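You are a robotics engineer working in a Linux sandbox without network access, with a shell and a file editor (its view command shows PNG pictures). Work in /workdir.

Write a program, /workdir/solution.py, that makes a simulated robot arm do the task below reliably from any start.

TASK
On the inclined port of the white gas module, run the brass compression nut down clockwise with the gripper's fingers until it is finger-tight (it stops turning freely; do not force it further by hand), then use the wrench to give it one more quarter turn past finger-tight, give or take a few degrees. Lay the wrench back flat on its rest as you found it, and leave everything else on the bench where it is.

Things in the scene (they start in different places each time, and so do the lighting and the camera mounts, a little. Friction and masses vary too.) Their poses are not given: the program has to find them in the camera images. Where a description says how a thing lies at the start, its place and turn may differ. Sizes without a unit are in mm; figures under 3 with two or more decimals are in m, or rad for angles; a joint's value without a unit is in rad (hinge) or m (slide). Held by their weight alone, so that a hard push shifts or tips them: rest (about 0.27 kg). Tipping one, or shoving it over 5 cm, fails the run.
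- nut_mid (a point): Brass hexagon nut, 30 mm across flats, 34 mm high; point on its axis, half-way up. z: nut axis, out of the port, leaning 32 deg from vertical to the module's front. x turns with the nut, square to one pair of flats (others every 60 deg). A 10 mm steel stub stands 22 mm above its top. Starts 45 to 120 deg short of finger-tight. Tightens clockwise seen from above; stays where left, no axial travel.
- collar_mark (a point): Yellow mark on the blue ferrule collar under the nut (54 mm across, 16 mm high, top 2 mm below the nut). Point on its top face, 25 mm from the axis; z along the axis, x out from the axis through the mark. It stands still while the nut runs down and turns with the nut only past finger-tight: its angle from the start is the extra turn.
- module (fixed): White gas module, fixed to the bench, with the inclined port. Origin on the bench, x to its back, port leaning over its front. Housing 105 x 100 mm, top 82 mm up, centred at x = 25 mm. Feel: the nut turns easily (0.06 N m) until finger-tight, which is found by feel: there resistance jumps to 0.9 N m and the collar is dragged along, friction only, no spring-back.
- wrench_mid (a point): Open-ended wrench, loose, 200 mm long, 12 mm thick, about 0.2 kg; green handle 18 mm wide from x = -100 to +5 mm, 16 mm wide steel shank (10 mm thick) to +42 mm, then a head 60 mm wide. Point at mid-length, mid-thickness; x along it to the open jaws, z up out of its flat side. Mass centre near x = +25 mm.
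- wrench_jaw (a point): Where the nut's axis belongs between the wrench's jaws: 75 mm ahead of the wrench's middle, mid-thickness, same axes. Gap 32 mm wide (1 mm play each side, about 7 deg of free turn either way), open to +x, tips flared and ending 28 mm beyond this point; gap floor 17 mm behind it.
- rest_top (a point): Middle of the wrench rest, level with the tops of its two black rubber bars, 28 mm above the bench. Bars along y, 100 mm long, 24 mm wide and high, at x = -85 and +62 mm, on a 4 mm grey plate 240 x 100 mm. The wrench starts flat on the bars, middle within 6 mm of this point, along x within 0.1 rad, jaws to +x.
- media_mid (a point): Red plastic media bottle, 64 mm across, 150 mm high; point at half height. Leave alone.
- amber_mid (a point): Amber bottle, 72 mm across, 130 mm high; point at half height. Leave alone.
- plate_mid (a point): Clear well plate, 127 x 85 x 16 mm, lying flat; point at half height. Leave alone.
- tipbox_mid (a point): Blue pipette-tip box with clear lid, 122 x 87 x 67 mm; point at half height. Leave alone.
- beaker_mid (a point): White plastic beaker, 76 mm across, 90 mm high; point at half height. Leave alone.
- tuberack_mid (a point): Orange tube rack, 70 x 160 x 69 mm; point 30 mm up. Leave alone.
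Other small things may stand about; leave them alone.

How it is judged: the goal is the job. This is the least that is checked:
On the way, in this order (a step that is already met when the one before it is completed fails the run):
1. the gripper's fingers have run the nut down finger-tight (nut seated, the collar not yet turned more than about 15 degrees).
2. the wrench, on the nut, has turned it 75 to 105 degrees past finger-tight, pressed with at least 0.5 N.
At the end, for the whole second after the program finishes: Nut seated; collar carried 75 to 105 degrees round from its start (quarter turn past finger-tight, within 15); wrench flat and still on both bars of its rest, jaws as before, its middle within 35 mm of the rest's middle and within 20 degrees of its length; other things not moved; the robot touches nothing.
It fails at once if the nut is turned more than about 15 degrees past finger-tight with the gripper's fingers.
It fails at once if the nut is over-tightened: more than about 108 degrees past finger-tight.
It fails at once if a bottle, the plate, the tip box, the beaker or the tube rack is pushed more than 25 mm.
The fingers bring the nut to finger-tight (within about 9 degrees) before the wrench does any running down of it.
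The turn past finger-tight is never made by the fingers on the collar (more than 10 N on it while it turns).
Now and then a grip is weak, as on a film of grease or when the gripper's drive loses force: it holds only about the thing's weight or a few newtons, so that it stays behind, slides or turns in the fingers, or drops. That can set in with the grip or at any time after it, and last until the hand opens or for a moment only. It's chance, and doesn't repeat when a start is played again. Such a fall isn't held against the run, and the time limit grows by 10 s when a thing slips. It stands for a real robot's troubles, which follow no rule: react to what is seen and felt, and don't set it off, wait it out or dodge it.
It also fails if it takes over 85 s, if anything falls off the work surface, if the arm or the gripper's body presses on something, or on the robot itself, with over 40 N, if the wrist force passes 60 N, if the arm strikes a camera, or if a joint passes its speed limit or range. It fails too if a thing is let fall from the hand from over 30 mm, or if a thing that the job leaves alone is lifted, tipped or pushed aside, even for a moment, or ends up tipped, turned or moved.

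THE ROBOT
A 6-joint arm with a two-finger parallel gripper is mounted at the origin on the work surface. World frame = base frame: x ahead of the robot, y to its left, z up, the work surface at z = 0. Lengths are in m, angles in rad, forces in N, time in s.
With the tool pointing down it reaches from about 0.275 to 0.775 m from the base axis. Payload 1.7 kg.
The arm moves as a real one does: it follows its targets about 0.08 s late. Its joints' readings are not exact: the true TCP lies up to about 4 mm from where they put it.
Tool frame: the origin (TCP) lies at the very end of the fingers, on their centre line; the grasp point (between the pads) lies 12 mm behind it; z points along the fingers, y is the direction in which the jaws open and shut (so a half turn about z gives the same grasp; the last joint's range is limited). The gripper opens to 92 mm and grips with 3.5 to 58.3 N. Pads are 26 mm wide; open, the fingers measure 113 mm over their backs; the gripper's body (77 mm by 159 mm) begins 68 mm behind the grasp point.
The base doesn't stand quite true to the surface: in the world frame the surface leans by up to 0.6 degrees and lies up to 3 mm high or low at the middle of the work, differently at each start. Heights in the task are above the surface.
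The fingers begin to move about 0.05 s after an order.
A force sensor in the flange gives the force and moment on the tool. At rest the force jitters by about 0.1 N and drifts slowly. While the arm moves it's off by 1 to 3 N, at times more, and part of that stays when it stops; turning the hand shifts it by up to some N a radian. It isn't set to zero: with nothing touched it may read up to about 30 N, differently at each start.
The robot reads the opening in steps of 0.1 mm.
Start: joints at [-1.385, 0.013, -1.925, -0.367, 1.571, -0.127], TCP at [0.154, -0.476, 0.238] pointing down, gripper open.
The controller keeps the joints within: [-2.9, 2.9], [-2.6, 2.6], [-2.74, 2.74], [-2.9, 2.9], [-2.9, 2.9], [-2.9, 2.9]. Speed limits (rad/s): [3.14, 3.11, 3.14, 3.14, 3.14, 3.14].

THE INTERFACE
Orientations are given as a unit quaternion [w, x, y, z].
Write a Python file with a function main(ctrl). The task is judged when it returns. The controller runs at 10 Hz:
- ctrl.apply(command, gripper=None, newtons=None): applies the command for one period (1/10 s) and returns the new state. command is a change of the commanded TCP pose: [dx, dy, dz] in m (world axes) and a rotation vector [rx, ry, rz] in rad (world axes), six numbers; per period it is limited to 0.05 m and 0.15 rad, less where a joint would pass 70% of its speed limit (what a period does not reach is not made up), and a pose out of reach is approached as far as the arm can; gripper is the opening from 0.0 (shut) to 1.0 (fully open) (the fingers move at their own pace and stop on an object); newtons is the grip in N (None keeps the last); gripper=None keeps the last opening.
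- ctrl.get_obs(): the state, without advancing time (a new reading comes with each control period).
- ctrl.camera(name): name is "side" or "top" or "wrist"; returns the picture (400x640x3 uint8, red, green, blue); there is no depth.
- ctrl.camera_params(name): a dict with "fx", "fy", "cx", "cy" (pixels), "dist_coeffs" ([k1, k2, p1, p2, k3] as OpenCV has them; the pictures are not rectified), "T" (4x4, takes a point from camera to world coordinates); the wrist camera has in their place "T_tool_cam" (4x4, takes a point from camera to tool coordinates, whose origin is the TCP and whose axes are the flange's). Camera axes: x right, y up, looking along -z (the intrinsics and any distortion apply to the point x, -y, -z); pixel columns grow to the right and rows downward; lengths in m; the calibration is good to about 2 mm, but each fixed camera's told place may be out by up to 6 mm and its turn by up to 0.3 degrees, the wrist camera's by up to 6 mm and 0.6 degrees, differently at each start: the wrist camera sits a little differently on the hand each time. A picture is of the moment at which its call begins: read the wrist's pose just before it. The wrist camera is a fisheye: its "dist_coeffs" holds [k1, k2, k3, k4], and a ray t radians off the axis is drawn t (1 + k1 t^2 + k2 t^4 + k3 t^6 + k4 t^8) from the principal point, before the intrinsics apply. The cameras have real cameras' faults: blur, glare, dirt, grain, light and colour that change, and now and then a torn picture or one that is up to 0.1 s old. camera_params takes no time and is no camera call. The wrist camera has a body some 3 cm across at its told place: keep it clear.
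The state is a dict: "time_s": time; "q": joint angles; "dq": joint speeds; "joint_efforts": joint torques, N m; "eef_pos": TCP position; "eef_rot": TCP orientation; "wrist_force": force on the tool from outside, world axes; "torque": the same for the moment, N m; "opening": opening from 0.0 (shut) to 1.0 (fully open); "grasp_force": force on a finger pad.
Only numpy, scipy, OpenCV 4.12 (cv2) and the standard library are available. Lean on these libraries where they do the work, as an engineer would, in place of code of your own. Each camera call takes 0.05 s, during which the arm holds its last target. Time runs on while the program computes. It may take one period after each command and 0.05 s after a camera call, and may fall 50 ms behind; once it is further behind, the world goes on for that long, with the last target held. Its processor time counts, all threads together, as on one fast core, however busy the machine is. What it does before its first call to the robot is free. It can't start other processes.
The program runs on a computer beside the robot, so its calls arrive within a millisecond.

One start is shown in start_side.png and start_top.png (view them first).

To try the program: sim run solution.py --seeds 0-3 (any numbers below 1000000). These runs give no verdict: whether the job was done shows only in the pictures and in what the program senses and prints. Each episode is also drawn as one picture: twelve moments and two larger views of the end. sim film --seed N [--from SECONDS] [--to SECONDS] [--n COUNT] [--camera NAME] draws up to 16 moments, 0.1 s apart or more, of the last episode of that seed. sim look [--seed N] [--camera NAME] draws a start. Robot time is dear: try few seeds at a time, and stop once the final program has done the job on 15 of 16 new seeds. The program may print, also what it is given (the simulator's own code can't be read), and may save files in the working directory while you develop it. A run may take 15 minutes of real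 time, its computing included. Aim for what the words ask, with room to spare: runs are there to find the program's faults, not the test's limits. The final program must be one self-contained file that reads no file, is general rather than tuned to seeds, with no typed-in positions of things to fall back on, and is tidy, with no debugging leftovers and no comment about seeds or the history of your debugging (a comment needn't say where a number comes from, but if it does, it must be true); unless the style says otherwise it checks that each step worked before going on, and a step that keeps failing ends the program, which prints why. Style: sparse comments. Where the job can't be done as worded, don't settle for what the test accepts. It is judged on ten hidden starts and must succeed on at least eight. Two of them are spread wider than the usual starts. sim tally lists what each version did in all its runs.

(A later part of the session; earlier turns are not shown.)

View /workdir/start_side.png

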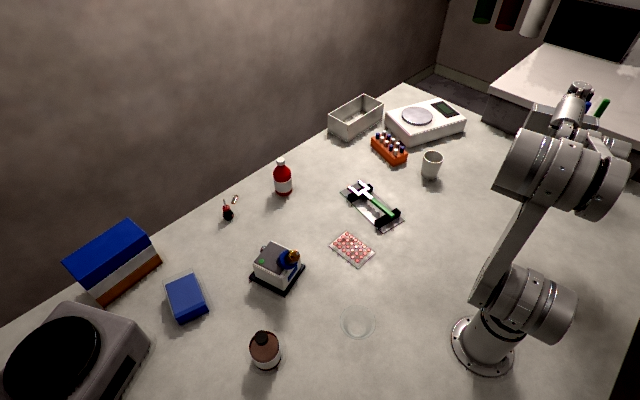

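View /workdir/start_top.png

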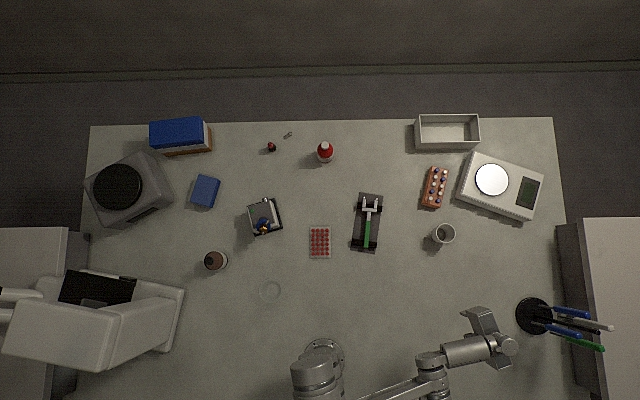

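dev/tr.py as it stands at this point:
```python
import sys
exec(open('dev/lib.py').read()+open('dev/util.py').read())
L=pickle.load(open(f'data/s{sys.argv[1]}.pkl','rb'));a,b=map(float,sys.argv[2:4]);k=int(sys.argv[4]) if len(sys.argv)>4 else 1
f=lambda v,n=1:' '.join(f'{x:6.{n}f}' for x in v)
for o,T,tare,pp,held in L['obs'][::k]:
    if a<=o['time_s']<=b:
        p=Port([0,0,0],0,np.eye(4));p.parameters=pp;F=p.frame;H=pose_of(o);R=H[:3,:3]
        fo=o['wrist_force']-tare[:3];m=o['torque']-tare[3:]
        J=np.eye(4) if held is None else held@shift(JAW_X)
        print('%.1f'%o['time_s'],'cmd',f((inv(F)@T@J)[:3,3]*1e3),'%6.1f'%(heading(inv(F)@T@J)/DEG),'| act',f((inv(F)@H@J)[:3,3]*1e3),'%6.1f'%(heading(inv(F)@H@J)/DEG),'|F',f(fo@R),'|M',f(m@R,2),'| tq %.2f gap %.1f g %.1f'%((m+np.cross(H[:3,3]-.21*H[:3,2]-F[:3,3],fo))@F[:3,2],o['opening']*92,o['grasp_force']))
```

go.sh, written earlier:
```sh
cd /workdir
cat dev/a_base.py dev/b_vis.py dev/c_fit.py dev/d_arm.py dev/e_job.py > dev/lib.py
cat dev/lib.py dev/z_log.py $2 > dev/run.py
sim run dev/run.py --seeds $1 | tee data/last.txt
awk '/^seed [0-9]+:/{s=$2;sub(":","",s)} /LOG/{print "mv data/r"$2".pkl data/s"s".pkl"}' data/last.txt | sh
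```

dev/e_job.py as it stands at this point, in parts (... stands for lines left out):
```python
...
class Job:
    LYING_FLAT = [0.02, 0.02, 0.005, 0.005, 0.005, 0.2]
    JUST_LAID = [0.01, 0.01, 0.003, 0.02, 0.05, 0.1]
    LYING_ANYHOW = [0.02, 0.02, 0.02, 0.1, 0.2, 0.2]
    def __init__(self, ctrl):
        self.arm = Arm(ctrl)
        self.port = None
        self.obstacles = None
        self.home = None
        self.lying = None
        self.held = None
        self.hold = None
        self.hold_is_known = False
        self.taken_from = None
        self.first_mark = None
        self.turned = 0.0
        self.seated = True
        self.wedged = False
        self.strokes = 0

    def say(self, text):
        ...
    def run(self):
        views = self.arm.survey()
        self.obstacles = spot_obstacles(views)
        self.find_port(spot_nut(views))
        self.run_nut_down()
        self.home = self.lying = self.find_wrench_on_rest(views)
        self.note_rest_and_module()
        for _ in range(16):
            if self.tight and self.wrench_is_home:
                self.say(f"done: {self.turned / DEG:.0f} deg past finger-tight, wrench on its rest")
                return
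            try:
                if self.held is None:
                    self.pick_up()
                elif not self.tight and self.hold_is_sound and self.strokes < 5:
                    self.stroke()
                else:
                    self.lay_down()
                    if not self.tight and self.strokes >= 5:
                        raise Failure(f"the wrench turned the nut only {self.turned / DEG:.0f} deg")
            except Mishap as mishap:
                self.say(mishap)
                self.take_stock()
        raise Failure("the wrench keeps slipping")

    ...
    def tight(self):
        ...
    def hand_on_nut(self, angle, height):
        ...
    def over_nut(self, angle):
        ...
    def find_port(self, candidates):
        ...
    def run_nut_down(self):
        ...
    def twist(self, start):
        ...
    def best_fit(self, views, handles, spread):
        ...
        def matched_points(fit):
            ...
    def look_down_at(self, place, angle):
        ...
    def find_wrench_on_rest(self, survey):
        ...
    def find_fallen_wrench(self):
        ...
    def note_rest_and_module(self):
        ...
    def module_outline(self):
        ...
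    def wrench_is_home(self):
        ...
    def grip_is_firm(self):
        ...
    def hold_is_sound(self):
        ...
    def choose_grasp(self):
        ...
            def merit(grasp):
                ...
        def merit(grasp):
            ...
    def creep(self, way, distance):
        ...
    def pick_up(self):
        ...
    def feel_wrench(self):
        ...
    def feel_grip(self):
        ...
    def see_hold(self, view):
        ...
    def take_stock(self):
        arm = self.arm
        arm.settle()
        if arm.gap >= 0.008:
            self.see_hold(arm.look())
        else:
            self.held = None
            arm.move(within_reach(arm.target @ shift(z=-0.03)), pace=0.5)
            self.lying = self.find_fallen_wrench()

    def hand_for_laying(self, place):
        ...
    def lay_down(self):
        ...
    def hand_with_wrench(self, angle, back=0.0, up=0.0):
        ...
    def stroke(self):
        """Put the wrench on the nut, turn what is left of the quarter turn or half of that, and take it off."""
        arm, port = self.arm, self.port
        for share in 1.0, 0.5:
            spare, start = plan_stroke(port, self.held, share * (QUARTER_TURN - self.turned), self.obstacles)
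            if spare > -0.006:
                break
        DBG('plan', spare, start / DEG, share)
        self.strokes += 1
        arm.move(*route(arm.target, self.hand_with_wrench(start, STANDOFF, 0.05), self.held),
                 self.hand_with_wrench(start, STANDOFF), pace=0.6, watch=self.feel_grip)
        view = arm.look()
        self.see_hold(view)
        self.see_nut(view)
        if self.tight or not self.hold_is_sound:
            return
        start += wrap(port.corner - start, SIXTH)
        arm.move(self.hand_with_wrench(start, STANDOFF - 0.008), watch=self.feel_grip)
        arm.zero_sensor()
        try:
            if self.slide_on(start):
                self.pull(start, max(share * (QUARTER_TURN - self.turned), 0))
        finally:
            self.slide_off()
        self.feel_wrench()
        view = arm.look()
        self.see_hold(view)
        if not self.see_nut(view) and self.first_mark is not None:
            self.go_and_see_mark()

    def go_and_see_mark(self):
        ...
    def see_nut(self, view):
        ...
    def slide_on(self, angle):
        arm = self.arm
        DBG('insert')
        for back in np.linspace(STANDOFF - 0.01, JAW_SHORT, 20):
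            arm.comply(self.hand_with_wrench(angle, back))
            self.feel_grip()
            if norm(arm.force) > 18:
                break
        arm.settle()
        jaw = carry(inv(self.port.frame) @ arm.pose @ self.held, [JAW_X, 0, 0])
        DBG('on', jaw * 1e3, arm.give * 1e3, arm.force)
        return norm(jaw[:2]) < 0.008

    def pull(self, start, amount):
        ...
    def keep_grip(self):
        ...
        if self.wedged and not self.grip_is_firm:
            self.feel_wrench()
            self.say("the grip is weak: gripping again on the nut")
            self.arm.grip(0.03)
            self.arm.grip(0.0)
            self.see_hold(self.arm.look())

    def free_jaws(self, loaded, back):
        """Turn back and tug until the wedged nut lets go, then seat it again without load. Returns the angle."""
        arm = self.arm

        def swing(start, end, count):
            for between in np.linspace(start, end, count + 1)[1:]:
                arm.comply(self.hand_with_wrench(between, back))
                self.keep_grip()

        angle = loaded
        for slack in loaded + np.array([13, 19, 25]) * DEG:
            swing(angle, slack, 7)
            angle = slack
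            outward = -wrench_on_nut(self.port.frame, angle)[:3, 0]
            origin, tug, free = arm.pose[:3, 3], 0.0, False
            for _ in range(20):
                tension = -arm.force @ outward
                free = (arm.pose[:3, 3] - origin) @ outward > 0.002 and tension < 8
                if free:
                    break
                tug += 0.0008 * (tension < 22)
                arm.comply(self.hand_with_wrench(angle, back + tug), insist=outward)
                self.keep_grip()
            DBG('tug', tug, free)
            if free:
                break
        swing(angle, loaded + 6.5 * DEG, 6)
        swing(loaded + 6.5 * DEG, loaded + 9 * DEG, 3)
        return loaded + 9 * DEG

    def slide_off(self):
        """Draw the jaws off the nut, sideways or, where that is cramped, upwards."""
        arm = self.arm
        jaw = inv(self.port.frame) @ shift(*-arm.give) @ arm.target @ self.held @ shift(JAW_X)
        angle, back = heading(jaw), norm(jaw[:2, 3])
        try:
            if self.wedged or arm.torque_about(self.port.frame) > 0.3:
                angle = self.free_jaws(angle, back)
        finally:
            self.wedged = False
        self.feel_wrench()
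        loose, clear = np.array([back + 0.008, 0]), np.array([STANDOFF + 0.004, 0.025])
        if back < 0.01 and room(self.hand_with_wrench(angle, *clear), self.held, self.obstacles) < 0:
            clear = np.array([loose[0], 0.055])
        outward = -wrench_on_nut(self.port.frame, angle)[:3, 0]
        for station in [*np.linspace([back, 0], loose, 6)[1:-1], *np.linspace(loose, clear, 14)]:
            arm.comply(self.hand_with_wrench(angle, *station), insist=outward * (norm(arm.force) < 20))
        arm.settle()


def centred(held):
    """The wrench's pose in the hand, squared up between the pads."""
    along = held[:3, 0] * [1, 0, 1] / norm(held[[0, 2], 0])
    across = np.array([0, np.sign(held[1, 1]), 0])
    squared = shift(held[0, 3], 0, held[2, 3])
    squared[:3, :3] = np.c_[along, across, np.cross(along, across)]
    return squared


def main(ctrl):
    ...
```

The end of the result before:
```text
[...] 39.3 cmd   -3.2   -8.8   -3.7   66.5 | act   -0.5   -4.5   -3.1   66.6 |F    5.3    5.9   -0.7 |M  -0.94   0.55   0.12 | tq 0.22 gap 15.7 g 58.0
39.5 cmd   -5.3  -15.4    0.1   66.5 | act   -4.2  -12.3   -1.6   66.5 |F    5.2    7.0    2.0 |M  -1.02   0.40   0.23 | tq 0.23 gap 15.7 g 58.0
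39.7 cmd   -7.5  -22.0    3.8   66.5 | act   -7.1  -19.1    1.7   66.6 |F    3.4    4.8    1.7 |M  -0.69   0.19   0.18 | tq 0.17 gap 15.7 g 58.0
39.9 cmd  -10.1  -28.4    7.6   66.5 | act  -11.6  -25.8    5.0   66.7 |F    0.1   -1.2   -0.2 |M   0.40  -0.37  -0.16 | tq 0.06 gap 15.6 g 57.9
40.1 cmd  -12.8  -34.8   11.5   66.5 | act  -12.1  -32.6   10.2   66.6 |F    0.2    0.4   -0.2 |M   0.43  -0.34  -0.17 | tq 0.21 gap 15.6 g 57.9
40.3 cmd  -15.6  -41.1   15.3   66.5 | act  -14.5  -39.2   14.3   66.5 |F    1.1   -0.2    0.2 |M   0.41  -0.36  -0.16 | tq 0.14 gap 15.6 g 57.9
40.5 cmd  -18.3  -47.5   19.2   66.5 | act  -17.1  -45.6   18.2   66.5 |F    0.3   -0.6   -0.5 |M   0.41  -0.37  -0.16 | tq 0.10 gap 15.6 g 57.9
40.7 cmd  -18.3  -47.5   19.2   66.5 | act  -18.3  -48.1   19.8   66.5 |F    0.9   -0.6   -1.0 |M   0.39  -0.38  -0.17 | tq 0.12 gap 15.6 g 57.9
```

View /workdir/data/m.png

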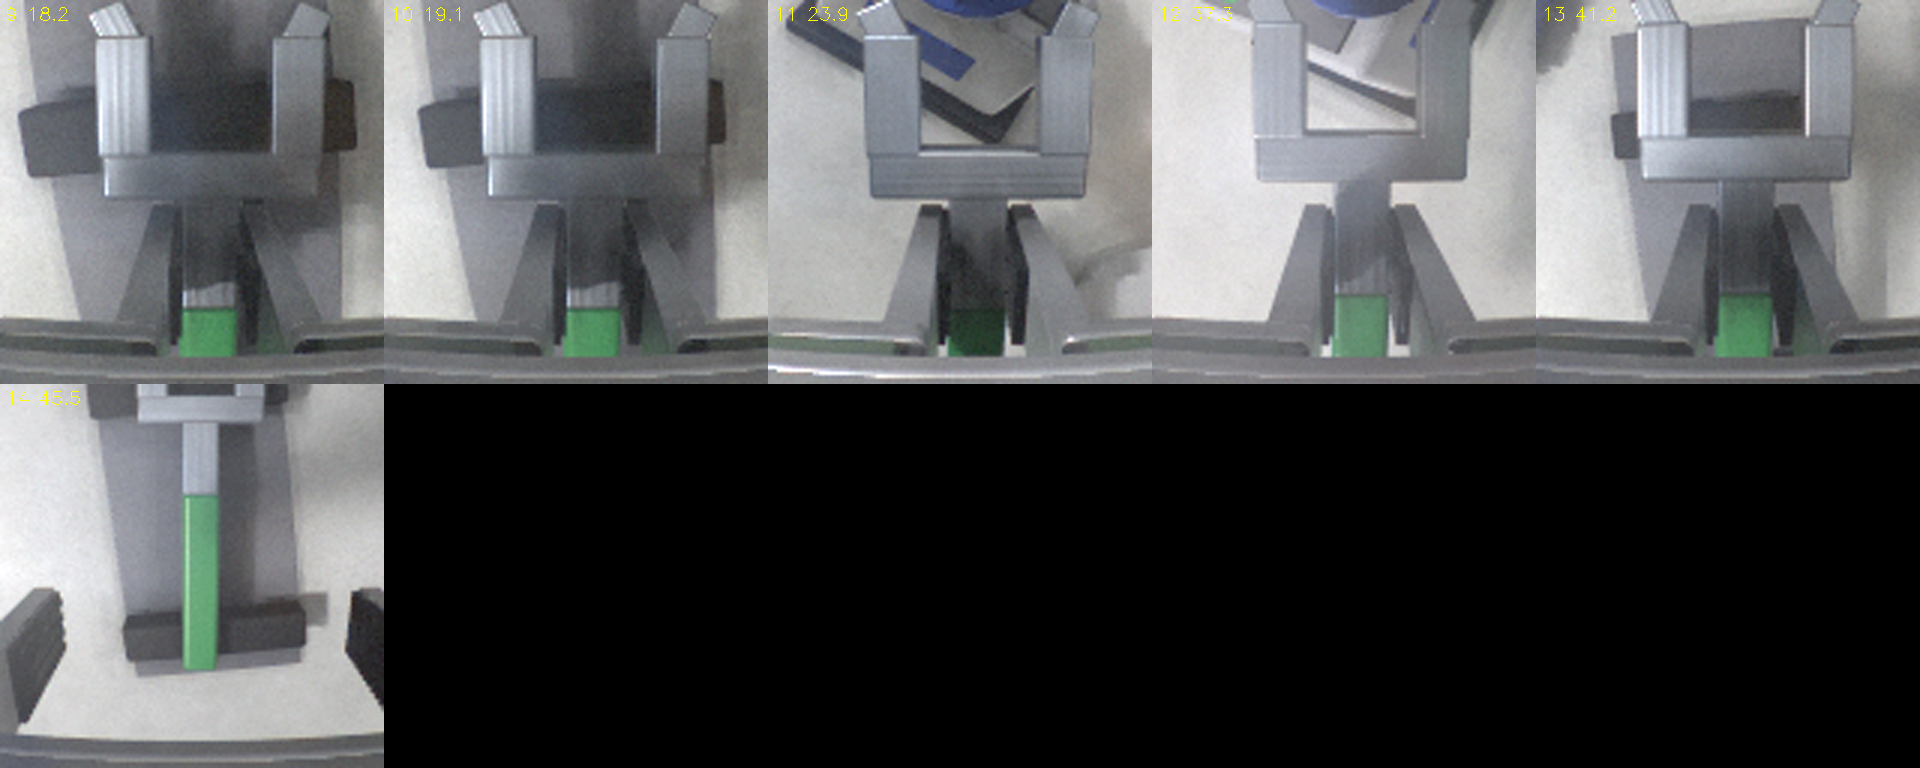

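```bash
cd /workdir; python3 - <<'E'
exec(open('dev/ed.py').read())
ed('e_job',
("[13, 19, 25]","[15, 20, 25]"),
('''            for _ in range(20):
                tension''','''            for _ in range(14):
                tension'''),
("                if free:\n                    break\n                tug += 0.0008 * (tension < 22)","                if free or tension > 20:\n                    break\n                tug += 0.0008"),
(("    def slide_off","def centred"),'''    def jaw_on_nut(self, hand):
        return inv(self.port.frame) @ hand @ self.held @ shift(JAW_X)

    def slide_off(self):
        """Draw the jaws off the nut, sideways or, where that is cramped, upwards. Returns the view from there."""
        arm = self.arm
        for _ in range(3):
            jaw = self.jaw_on_nut(shift(*-arm.give) @ arm.target)
            angle, back = heading(jaw), norm(jaw[:2, 3])
            if self.wedged:
                angle, back = self.free_jaws(angle), JAW_SHORT
                self.wedged = False
            loose, clear = np.array([back + 0.008, 0]), np.array([STANDOFF + 0.004, 0.025])
            if back < 0.01 and room(self.hand_with_wrench(angle, *clear), self.held, self.obstacles) < 0:
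                clear = np.array([loose[0], 0.055])
            outward = -wrench_on_nut(self.port.frame, angle)[:3, 0]
            for station in [*np.linspace([back, 0], loose, 6)[1:-1], *np.linspace(loose, clear, 14)]:
                arm.comply(self.hand_with_wrench(angle, *station), insist=outward)
                self.feel_wrench()
                if -arm.force @ outward > 24:
                    break
            arm.settle()
            view = arm.look()
            self.see_hold(view)
            if norm(self.jaw_on_nut(arm.pose)[:3, 3]) > 0.035:
                return view
            self.wedged = True
        raise Failure("the wrench is stuck on the nut")


'''),
("free_jaws(self, loaded, back)","free_jaws(self, loaded)"),("(between, back)","(between, JAW_SHORT)"),("(angle, back + tug)","(angle, JAW_SHORT + tug)"),
('''        finally:
            self.slide_off()
        self.feel_wrench()
        view = arm.look()
        self.see_hold(view)
        if not self.see_nut(view) and''','''        except Mishap as mishap:
            self.feel_wrench()
            self.say(mishap)
        if not self.see_nut(self.slide_off()) and'''),
("jaw = carry(inv(self.port.frame) @ arm.pose @ self.held, [JAW_X, 0, 0])","jaw = self.jaw_on_nut(arm.pose)[:3, 3]"),
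("            self.held = None\n            arm.move(within","            self.held, self.wedged = None, False\n            arm.move(within"),
)
E
cat > dev/w_weak.py <<'E'
class WRAP:
    def __init__(s,c): s.c=c;s.on=False;s.done=False;s.n=58.
    def __getattr__(s,k): return getattr(s.c,k)
    def apply(s,cmd,g=None,n=None):
        j=_J[0]
        if n is not None: s.n=n
        if not s.done and j.turned>.6: s.on=s.done=True;DBG('INJECT weak')
        if s.on and g is not None and g>.2: s.on=False
        return s.c.apply(cmd,g,3.5 if s.on else s.n)
E
cat > dev/w_drop.py <<'E'
class WRAP:
    def __init__(s,c): s.c=c;s.k=0
    def __getattr__(s,k): return getattr(s.c,k)
    def apply(s,cmd,g=None,n=None):
        j=_J[0]
        if s.k==0 and j.held is not None and norm((j.arm.pose-j.home)[:2,3])>.12: s.k=1;DBG('INJECT drop')
        if 0<s.k<4: g=.3 if s.k<3 else 0.;s.k+=1
        return s.c.apply(cmd,g,n)
E
sh dev/go.sh 11 dev/w_weak.py | grep -v -e "\] port" -e "\] gap"; sh dev/go.sh 12 dev/w_drop.py | grep -v -e "\] port" -e "\] gap"
```

```text
seed 11: ran (68.53 s, 2.38 s of it while the program computed)
  peaks (forces smoothed over 0.04 s; joint_speed as a share of its limit): {'wrist_N': 27.37, 'joint_speed': 0.47}
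  printed:
      7.2 s  nut at [0.566 0.251 0.123], outline match 0.93
       [14.1] felt -96.40245798304247
       [14.1] seen 0.9558823529411765 -96.01060375452427 [0.5652 0.2513 0.1233] 6.178465552059927
     14.2 s  finger-tight after 97 deg
       [16.3] wrench [(array([ 0.4553, -0.2575,  0.0303]), np.float64(1.0)), (array([ 0.3602, -0.2399,  0.0259]), np.float64(0.46))]
       [17.5] close [ 0.453  -0.2581  0.0313] 0.8623853211009175 grasp 0.0 [ 0.023  0.    -0.015]
       [21.1] hold 0.8861579 0.8861578702926636 [0. 0. 0.]
       [21.1] plan 0.012823870902229365 143.98939624547572 1.0
       [25.9] hold 0.5897172 0.5897172093391418 [0. 0. 0.]
       [25.9] seen 0.88 behind -1.1676208216641986 [-2.0118  1.4212  0.8657]
       [25.9] mark -0.9999999999999887 felt 0.0 backed off -2.1676208216641872
       [26.8] insert
       [29.0] on [ 2.4497 -1.9624  0.337 ] [-0.0027 -0.0112  0.0017] [-0.6552 -0.9616  0.5669]
       [30.5] bite -17.268695369621394
       [32.5] INJECT weak
     32.6 s  the grip is weak: gripping again on the nut
       [33.3] hold 0.4104082 0.5225156234359325 [-1.      0.      3.5003]
       [36.5] pulled [ 2.5863 -0.2115  2.2323] 89.79429423445478
       [38.1] tug 0.0072000000000000015 False
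       [39.4] tug 0.004 False
       [40.5] tug 0.004 False
       [42.2] hold 0.37289402 0.5138552319308155 [0.5    2.     4.5003]
       [43.8] tug 0.004 True
       [46.7] hold 0.5421119 0.5549289719771507 [0.     2.     7.0005]
       [46.7] seen 0.8617021276595744 behind 5.711443210380596 [2.7273 0.9387 0.0887]
       [46.7] mark 85.0 felt 89.79429423445478 backed off 0.9171489759258145
       [46.7] plan 0.014351050468247795 57.73892439973734 1.0
       [48.9] hold 0.56462735 0.5764255063246849 [0.     2.     7.0005]
       [48.9] seen 0.9736842105263158 behind -0.3263961237444197 [-0.395  -0.0332  0.1715]
       [48.9] mark 85.0 felt 85.0 backed off -0.3263961237444197
       [50.0] insert
       [52.2] on [-0.6547 -2.7392  1.0615] [0. 0. 0.] [-3.0689 -1.953   0.4515]
       [53.7] bite -17.329661713591964
       [54.2] pulled [-0.0614 -0.8831  0.2982] 89.75646147735395
       [55.8] tug 0.0072000000000000015 True
       [58.7] hold 0.48731157 0.483945402616708 [0.     2.     5.5004]
       [58.7] seen 0.8969072164948454 behind 0.32875401399155435 [ 0.6795 -0.3062 -0.1282]
       [58.7] mark 89.00000000000001 felt 89.75646147735395 backed off -0.42770746336238147
       [62.4] hold 0.6904638 0.6883462078284386 [0.5    2.     7.0005]
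       [65.1] down [ 0.0011 -0.001   0.0008]
       [67.1] home 1.0 [ 3.314  -0.6096  0.5049  0.2043 -0.0584  0.1745]
     67.1 s  done: 89 deg past finger-tight, wrench on its rest
    LOG 354433
seed 11 drawn, picture: /workdir/pics/film_16_11.png
1 run
seed 12: ran (52.93 s, 1.38 s of it while the program computed)
  peaks (forces smoothed over 0.04 s; joint_speed as a share of its limit): {'wrist_N': 22.9, 'joint_speed': 0.47}
  printed:
      6.2 s  nut at [ 0.613 -0.125  0.128], outline match 0.90
       [13.4] felt -52.047023261541824
       [13.4] seen 0.9295774647887324 -52.11153630347714 [ 0.6128 -0.1246  0.1294] 5.8643062867009474
     13.6 s  finger-tight after 97 deg
       [15.1] wrench [(array([0.563 , 0.1569, 0.0326]), np.float64(1.0)), (array([0.4717, 0.1869, 0.0285]), np.float64(0.49))]
       [16.3] close [0.5627 0.1591 0.0347] 0.8952380952380953 grasp 0.0 [ 0.023  0.    -0.015]
       [19.9] hold 0.8256635 0.8256635069847107 [0. 0. 0.]
       [19.9] plan 0.013385899473470866 127.88846369652283 1.0
       [22.0] INJECT drop
     22.1 s  the grip is weak
       [22.3] hold 0.0027904215 0.04110028197037617 [-3.      0.     10.5008]
     22.7 s  the fingers are empty
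       [27.6] wrench [(array([0.617 , 0.0138, 0.0087]), np.float64(0.87)), (array([ 0.5349, -0.0328,  0.0115]), np.float64(0.59)), (array([0.617 , 0.0136, 0.0089]), np.float64(0.87)), (array([ 0.5345, -0.0313,  0.0121]), np.float64(0.56)), (array([0.6168, 0.0146, 0.0081]), np.float64(0.91)), (array([ 0.5358, -0.032 ,  0.0154]), np.float64(0.59))]
       [30.8] close [0.6147 0.0146 0.0066] 0.95 grasp -0.25881904510252074 [ 0.0213  0.     -0.0064]
       [34.1] hold 0.5413658 0.5418768396377563 [-0.5  0.   0. ]
       [42.8] hold 0.25823745 0.26372529768943787 [0.5 0.  0. ]
       [47.9] down [ 0.0012 -0.0003  0.0067]
     51.1 s  the hand ran into something
    Traceback (most recent call last):
      File "/workdir/dev/run.py", line 722, in run
        self.lay_down()
        ~~~~~~~~~~~~~^^
      File "/workdir/dev/run.py", line 995, in lay_down
        arm.move(within_reach(shift(z=0.1) @ place @ shift(-0.03) @ DOWN), gap=FULL_OPENING)
        ~~~~~~~~^^^^^^^^^^^^^^^^^^^^^^^^^^^^^^^^^^^^^^^^^^^^^^^^^^^^^^^^^^^^^^^^^^^^^^^^^^^^
      File "/workdir/dev/run.py", line 587, in move
        raise Mishap("the hand ran into something")
    program.Mishap: the hand ran into something
    
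    During handling of the above exception, another exception occurred:
    
    Traceback (most recent call last):
      File "/workdir/dev/run.py", line 1198, in main
        try: _main(WRAP(ctrl) if 'WRAP' in globals() else ctrl)
             ~~~~~^^^^^^^^^^^^^^^^^^^^^^^^^^^^^^^^^^^^^^^^^^^^^
      File "/workdir/dev/run.py", line 1178, in main
        job.run()
        ~~~~~~~^^
      File "/workdir/dev/run.py", line 727, in run
        self.take_stock()
        ~~~~~~~~~~~~~~~^^
      File "/workdir/dev/run.py", line 958, in take_stock
        self.see_hold(arm.look())
        ~~~~~~~~~~~~~^^^^^^^^^^^^
      File "/workdir/dev/run.py", line 951, in see_hold
        self.held, match = self.hold.locate(view, self.held)
                           ~~~~~~~~~~~~~~~~^^^^^^^^^^^^^^^^^
      File "/workdir/dev/run.py", line 501, in locate
        kept = match([held @ inv(self.first)])[0]
                      ~~~~~^~~~~~~~~~~~~~~~~
    ValueError: matmul: Input operand 0 does not have enough dimensions (has 0, gufunc core with signature (n?,k),(k,m?)->(n?,m?) requires 1)
    
    LOG 170641
seed 12 drawn, picture: /workdir/pics/film_17_12.png
1 run
```

```bash
cd /workdir; python3 dev/tr.py 11 36.4 44; sim film --seed 12 --from 21.5 --to 52 --n 16 --camera side
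```

```text
36.5 cmd    0.9   -1.1    0.6   34.7 | act   -0.2   -2.5    0.5   35.8 |F    0.6    1.6    0.9 |M  -0.03  -0.04  -1.00 | tq 1.06 gap 15.7 g 58.3
36.5 cmd    0.8   -1.1    0.6   34.2 | act   -0.2   -2.3    0.4   34.8 |F   -2.0    1.5   -0.4 |M  -0.13  -0.50  -0.97 | tq 1.03 gap 15.7 g 58.3
36.6 cmd    0.9   -1.3    0.6   36.4 | act   -0.4   -1.9    0.3   35.0 |F   -3.3    5.8   -0.4 |M  -0.82  -0.81  -0.57 | tq 0.85 gap 15.6 g 58.1
36.8 cmd    1.0   -1.7    0.6   38.5 | act   -0.7   -1.3    0.2   36.9 |F   -5.3    8.7   -1.7 |M  -1.39  -1.10   0.25 | tq 0.18 gap 15.7 g 58.0
36.9 cmd    1.1   -2.3    0.7   40.6 | act   -0.7   -1.2   -0.3   39.1 |F   -8.9    9.7   -6.2 |M  -1.42  -1.30   0.39 | tq 0.09 gap 15.7 g 58.1
37.0 cmd    1.2   -3.2    1.1   42.8 | act   -0.7   -1.5   -0.2   41.2 |F   -6.0    6.3   -5.0 |M  -1.14  -0.81   0.31 | tq 0.01 gap 15.7 g 58.1
37.0 cmd    1.2   -3.7    1.4   44.9 | act   -0.7   -1.8    0.2   43.4 |F   -1.0    4.3   -1.2 |M  -0.78  -0.28   0.21 | tq 0.01 gap 15.7 g 58.0
37.1 cmd    1.4   -4.0    1.5   47.1 | act   -0.6   -2.0    0.4   45.6 |F    0.4    4.8    0.1 |M  -0.62  -0.07   0.16 | tq 0.08 gap 15.7 g 58.0
37.2 cmd    1.7   -4.2    1.5   49.2 | act   -0.5   -2.1    0.4   47.7 |F    0.1    3.8   -0.2 |M  -0.55  -0.09   0.14 | tq 0.05 gap 15.7 g 58.0
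37.4 cmd    1.2   -4.8    1.5   49.2 | act   -0.4   -2.3    0.5   49.1 |F    3.4    1.5    1.6 |M  -0.03   0.38  -0.01 | tq 0.08 gap 15.7 g 58.0
37.5 cmd    0.7   -5.5    1.5   49.2 | act   -0.5   -2.7    1.1   49.3 |F   11.2   -1.0    7.2 |M   0.35   1.51  -0.13 | tq 0.08 gap 15.6 g 58.0
37.5 cmd    0.2   -6.0    1.0   49.2 | act   -0.5   -2.8    1.4   49.3 |F   13.9   -1.6   10.2 |M   0.49   1.95  -0.16 | tq 0.09 gap 15.6 g 58.0
37.6 cmd   -0.4   -6.6    0.4   49.2 | act   -0.6   -2.9    1.8   49.3 |F   14.8   -2.8   10.1 |M   0.73   1.99  -0.25 | tq 0.11 gap 15.6 g 58.0
37.8 cmd   -1.1   -7.1   -0.2   49.2 | act   -0.5   -3.0    2.3   49.3 |F   13.4   -3.8   10.2 |M   0.88   1.93  -0.29 | tq 0.09 gap 15.6 g 58.0
37.9 cmd   -1.8   -7.5   -0.9   49.2 | act   -0.6   -3.1    2.5   49.3 |F   15.7   -3.7   10.2 |M   0.92   2.31  -0.31 | tq 0.13 gap 15.6 g 58.0
38.0 cmd   -2.5   -8.0   -1.5   49.2 | act   -0.7   -3.2    2.4   49.2 |F   16.7   -3.3    9.2 |M   0.88   2.62  -0.33 | tq 0.16 gap 15.6 g 58.0
38.0 cmd   -3.1   -8.5   -2.1   49.2 | act   -0.7   -3.3    2.3   49.2 |F   18.7   -3.7    8.3 |M   0.85   2.96  -0.33 | tq 0.15 gap 15.6 g 58.0
38.1 cmd   -3.8   -8.9   -2.6   49.2 | act   -0.8   -3.3    2.3   49.2 |F   20.7   -3.4    8.1 |M   0.84   3.33  -0.34 | tq 0.18 gap 15.6 g 58.0
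38.2 cmd    1.6   -2.4   -3.1   49.9 | act   -0.6   -2.8    1.7   49.4 |F    4.8   -2.1   -0.6 |M   0.44   0.99  -0.16 | tq 0.05 gap 15.6 g 58.0
38.4 cmd    1.7   -2.2   -3.1   50.6 | act    0.2   -1.6   -1.1   50.2 |F  -14.7    0.1  -10.7 |M   0.21  -2.33  -0.07 | tq 0.05 gap 15.7 g 58.0
38.5 cmd    1.2   -2.9   -2.4   51.4 | act    0.1   -1.5   -1.3   50.9 |F  -13.7    1.4  -11.4 |M  -0.13  -1.96   0.03 | tq 0.02 gap 15.7 g 58.0
38.5 cmd    0.8   -3.6   -1.7   52.1 | act   -0.2   -1.6   -1.5   51.6 |F   -7.5    2.5  -11.6 |M  -0.32  -0.83   0.08 | tq 0.04 gap 15.7 g 58.0
38.6 cmd    0.7   -4.0   -0.9   52.8 | act   -0.3   -1.8   -1.0   52.3 |F   -1.9    2.5   -6.4 |M  -0.19  -0.14   0.04 | tq 0.07 gap 15.7 g 58.0
38.8 cmd    0.7   -4.2   -0.6   53.5 | act   -0.2   -2.1   -0.5   53.1 |F    2.2   -0.1   -1.2 |M   0.29   0.49  -0.10 | tq 0.08 gap 15.6 g 58.0
38.9 cmd    0.8   -4.2   -0.6   54.2 | act   -0.1   -2.4   -0.1   53.8 |F    6.0   -1.7    1.1 |M   0.75   0.95  -0.23 | tq 0.12 gap 15.6 g 58.0
39.0 cmd    0.3   -4.8   -0.6   54.2 | act   -0.2   -2.5   -0.1   54.3 |F    9.3   -3.1    0.9 |M   0.76   1.48  -0.23 | tq 0.07 gap 15.6 g 58.0
39.0 cmd   -0.2   -5.4   -0.6   54.2 | act   -0.3   -2.6    0.1   54.3 |F   12.4   -2.3    3.1 |M   0.75   2.06  -0.23 | tq 0.11 gap 15.6 g 58.0
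39.1 cmd   -0.8   -6.0   -0.8   54.2 | act   -0.4   -2.8    0.4   54.3 |F   17.1   -2.8    6.2 |M   0.79   2.69  -0.25 | tq 0.11 gap 15.6 g 58.0
39.2 cmd   -1.4   -6.6   -1.2   54.2 | act   -0.4   -3.0    0.7   54.3 |F   19.6   -2.0    8.3 |M   0.63   3.01  -0.21 | tq 0.11 gap 15.6 g 58.0
39.4 cmd   -1.9   -7.2   -1.7   54.2 | act   -0.4   -3.2    1.0   54.3 |F   20.5   -4.0    8.7 |M   1.00   3.18  -0.33 | tq 0.14 gap 15.6 g 58.0
39.5 cmd    1.0   -2.8   -2.3   54.9 | act   -0.2   -3.1    1.1   54.5 |F   12.9   -3.3    7.2 |M   0.86   1.76  -0.28 | tq 0.11 gap 15.6 g 58.0
39.5 cmd    1.3   -2.1   -2.8   55.6 | act    0.3   -2.4   -0.5   55.2 |F   -7.6   -3.6   -6.6 |M   0.85  -1.30  -0.26 | tq 0.05 gap 15.6 g 58.0
39.6 cmd    0.9   -2.3   -2.4   56.4 | act    0.2   -2.2   -0.8   55.9 |F   -8.2   -0.7  -10.3 |M   0.36  -1.15  -0.12 | tq 0.06 gap 15.7 g 58.0
39.8 cmd    0.7   -2.7   -1.7   57.1 | act    0.1   -2.3   -0.9   56.6 |F   -5.9   -0.6  -11.0 |M   0.11  -0.57  -0.06 | tq 0.02 gap 15.7 g 58.0
39.9 cmd    0.5   -2.9   -1.1   57.8 | act   -0.0   -2.3   -0.9   57.3 |F   -4.3    0.8  -11.2 |M  -0.04  -0.28   0.00 | tq 0.03 gap 15.7 g 58.0
40.0 cmd    0.5   -3.1   -0.4   58.5 | act    0.1   -2.3   -0.5   58.0 |F   -4.3    0.0   -7.2 |M   0.20  -0.50  -0.07 | tq 0.05 gap 15.7 g 58.0
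40.0 cmd    0.4   -3.3   -0.0   59.2 | act    0.0   -2.5   -0.1   58.7 |F   -0.1   -0.6   -2.1 |M   0.29   0.00  -0.10 | tq 0.05 gap 15.7 g 58.0
40.1 cmd   -0.0   -4.0   -0.0   59.2 | act    0.0   -2.8    0.3   59.2 |F    5.1   -2.3    1.4 |M   0.61   0.95  -0.20 | tq 0.07 gap 15.6 g 58.0
40.2 cmd   -0.5   -4.7   -0.0   59.2 | act   -0.1   -3.0    0.4   59.3 |F   11.2   -1.9    2.5 |M   0.50   1.88  -0.16 | tq 0.07 gap 15.6 g 58.0
40.4 cmd   -0.9   -5.3   -0.1   59.2 | act   -0.2   -3.1    0.7   59.3 |F   14.8   -1.9    4.9 |M   0.54   2.41  -0.18 | tq 0.09 gap 15.6 g 58.0
40.5 cmd   -1.4   -6.0   -0.4   59.2 | act   -0.3   -3.3    1.0   59.3 |F   18.0   -2.5    7.6 |M   0.62   2.97  -0.20 | tq 0.09 gap 15.6 g 58.0
40.5 cmd   -2.0   -6.6   -0.9   59.2 | act   -0.3   -3.4    1.3   59.3 |F   20.8   -3.2    8.9 |M   0.79   3.27  -0.28 | tq 0.13 gap 15.6 g 58.0
40.6 cmd    0.4   -1.9   -1.5   56.1 | act    0.3   -3.7    1.2   58.2 |F   14.4   -8.1    6.6 |M   1.72   2.22  -0.67 | tq 0.25 gap 15.7 g 58.0
40.8 cmd    0.3   -0.8   -2.0   53.0 | act    0.8   -2.9   -0.4   55.3 |F   -6.9   -7.7   -8.1 |M   1.62  -0.94  -0.63 | tq 0.20 gap 15.6 g 58.0
40.9 cmd   -0.4   -0.7   -1.5   50.0 | act    0.6   -2.7   -0.7   52.2 |F   -7.7   -6.2   -8.6 |M   1.44  -1.10  -0.55 | tq 0.19 gap 15.6 g 58.0
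41.0 cmd   -1.1   -0.7   -0.9   46.9 | act    0.5   -2.6   -0.4   49.1 |F   -8.2   -6.1   -6.7 |M   1.49  -1.39  -0.58 | tq 0.22 gap 15.6 g 58.0
41.0 cmd   -1.7   -0.7   -0.5   43.8 | act    0.2   -2.6   -0.0   46.0 |F   -3.9   -5.3   -2.6 |M   1.33  -0.86  -0.52 | tq 0.22 gap 15.6 g 58.0
41.1 cmd   -2.2   -0.5   -0.4   40.7 | act   -0.0   -2.6    0.3   42.9 |F   -0.5   -4.8    1.2 |M   1.24  -0.36  -0.51 | tq 0.23 gap 15.6 g 58.0
41.2 cmd   -2.3   -0.4   -0.4   41.5 | act   -0.4   -2.5    0.4   41.2 |F    3.0   -2.0    1.7 |M   0.68   0.40  -0.33 | tq 0.21 gap 15.6 g 58.0
41.4 cmd   -2.2   -0.4   -0.5   42.4 | act   -0.5   -2.4    0.3   41.6 |F    2.4   -0.6   -0.0 |M   0.42   0.36  -0.14 | tq 0.09 gap 15.6 g 57.9
41.5 cmd   -2.2   -0.4   -0.5   43.2 | act   -0.6   -2.1    0.1   42.5 |F    1.3    2.7   -1.7 |M  -0.25   0.14   0.06 | tq 0.06 gap 15.7 g 58.0
41.5 cmd   -3.3   -1.5   -0.4   43.2 | act   -0.7   -1.9    0.2   43.0 |F   -2.4    4.3   -0.8 |M  -0.68  -0.53   0.18 | tq 0.04 gap 15.7 g 58.0
41.6 cmd   -4.4   -2.7   -0.4   43.2 | act   -0.9   -2.2    0.6   43.1 |F    6.3    4.4    4.0 |M  -0.55   0.89   0.15 | tq 0.08 gap 15.7 g 58.0
41.8 cmd   -5.4   -4.0   -0.6   43.2 | act   -1.2   -2.4    1.2   43.1 |F   13.8    3.4    9.2 |M  -0.26   1.98  -0.05 | tq 0.23 gap 15.7 g 58.0
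41.9 cmd   -6.4   -5.2   -1.2   43.2 | act   -1.5   -2.6    1.8   43.1 |F   18.0    2.6    9.1 |M  -0.20   2.78  -0.06 | tq 0.20 gap 15.7 g 58.0
42.0 cmd   -7.5   -6.4   -1.7   43.2 | act   -1.8   -2.8    2.2   43.1 |F   21.7    3.1    9.2 |M  -0.25   3.45  -0.06 | tq 0.23 gap 15.7 g 58.0
42.0 cmd   -9.9   -8.9   -0.4   43.2 | act   -2.4   -3.4    2.9   43.0 |F   27.5    1.7    9.7 |M  -0.19   4.48  -0.10 | tq 0.21 gap 15.7 g 58.0
42.1 cmd   -9.9   -8.9   -0.4   43.2 | act   -7.8   -7.7    0.9   43.2 |F   10.7    9.3    1.7 |M  -1.64   1.99   0.05 | tq 0.53 gap 15.7 g 58.0
42.2 cmd   -9.9   -8.9   -0.4   43.2 | act   -8.2   -8.1    0.7   43.2 |F    5.8    8.5    2.3 |M  -1.18   0.71   0.08 | tq 0.43 gap 15.7 g 58.0
42.7 cmd   -0.9   -1.3   -2.5   45.4 | act   -7.3   -6.6   -2.3   44.0 |F   -8.8   11.7   -9.0 |M  -1.89  -1.04   0.47 | tq 0.25 gap 15.7 g 58.0
42.8 cmd   -0.7   -2.2   -1.9   47.5 | act   -5.1   -4.3   -5.5   46.2 |F  -13.1    8.7   -1.4 |M  -1.49  -2.44   0.44 | tq 0.07 gap 15.7 g 57.8
42.9 cmd   -0.7   -3.2   -1.7   49.6 | act   -3.6   -3.7   -4.3   48.3 |F   -4.9    5.9    1.7 |M  -0.92  -1.22   0.24 | tq 0.08 gap 15.7 g 57.7
43.0 cmd   -0.6   -3.7   -1.8   51.8 | act   -3.3   -3.6   -4.2   50.5 |F   -4.7    6.1    1.0 |M  -0.83  -0.79   0.22 | tq 0.10 gap 15.7 g 57.7
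43.1 cmd   -0.4   -4.2   -1.8   53.9 | act   -3.2   -3.7   -4.0   52.6 |F   -3.0    4.2    0.7 |M  -0.64  -0.68   0.15 | tq 0.08 gap 15.7 g 57.7
43.2 cmd   -0.3   -4.5   -1.8   56.1 | act   -3.2   -3.8   -3.9   54.8 |F   -2.6    3.6    1.2 |M  -0.47  -0.58   0.10 | tq 0.09 gap 15.7 g 57.7
43.3 cmd   -0.1   -4.7   -1.9   58.2 | act   -3.3   -3.9   -3.8   57.0 |F   -2.7    3.6   -0.8 |M  -0.39  -0.51   0.08 | tq 0.11 gap 15.7 g 57.7
43.4 cmd   -0.4   -5.4   -1.8   58.2 | act   -3.1   -4.1   -3.6   58.3 |F   -1.2    1.3    0.6 |M   0.11  -0.19  -0.09 | tq 0.13 gap 15.7 g 57.7
43.5 cmd   -0.9   -6.1   -1.8   58.2 | act   -2.8   -4.5   -2.7   58.5 |F   -0.5   -0.6    0.4 |M   0.32  -0.11  -0.16 | tq 0.11 gap 15.7 g 57.7
43.6 cmd   -1.3   -6.8   -1.8   58.2 | act   -2.4   -5.5   -2.0   58.4 |F   -1.0   -0.3   -0.2 |M   0.31  -0.12  -0.16 | tq 0.12 gap 15.7 g 57.7
43.7 cmd   -1.7   -7.5   -1.8   58.2 | act   -2.1   -6.5   -1.7   58.3 |F   -0.4   -1.5    0.2 |M   0.49  -0.03  -0.21 | tq 0.11 gap 15.7 g 57.7
43.8 cmd   -2.1   -8.1   -1.8   58.2 | act   -2.4   -7.2   -1.6   58.3 |F    0.4   -2.9    0.1 |M   0.71   0.09  -0.27 | tq 0.08 gap 15.7 g 57.7
43.9 cmd   -0.1   -4.7   -1.8   56.8 | act   -2.4   -7.6   -1.6   57.8 |F   -2.1   -5.6   -1.9 |M   1.26  -0.34  -0.50 | tq 0.15 gap 15.6 g 57.7
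44.0 cmd   -0.5   -4.6   -1.7   55.4 | act   -1.4   -7.2   -2.6   56.5 |F   -5.4   -8.5   -1.2 |M   1.81  -0.77  -0.78 | tq 0.25 gap 15.6 g 58.1
picture: /workdir/pics/part_0_12.png
```

View /workdir/pics/part_0_12.png

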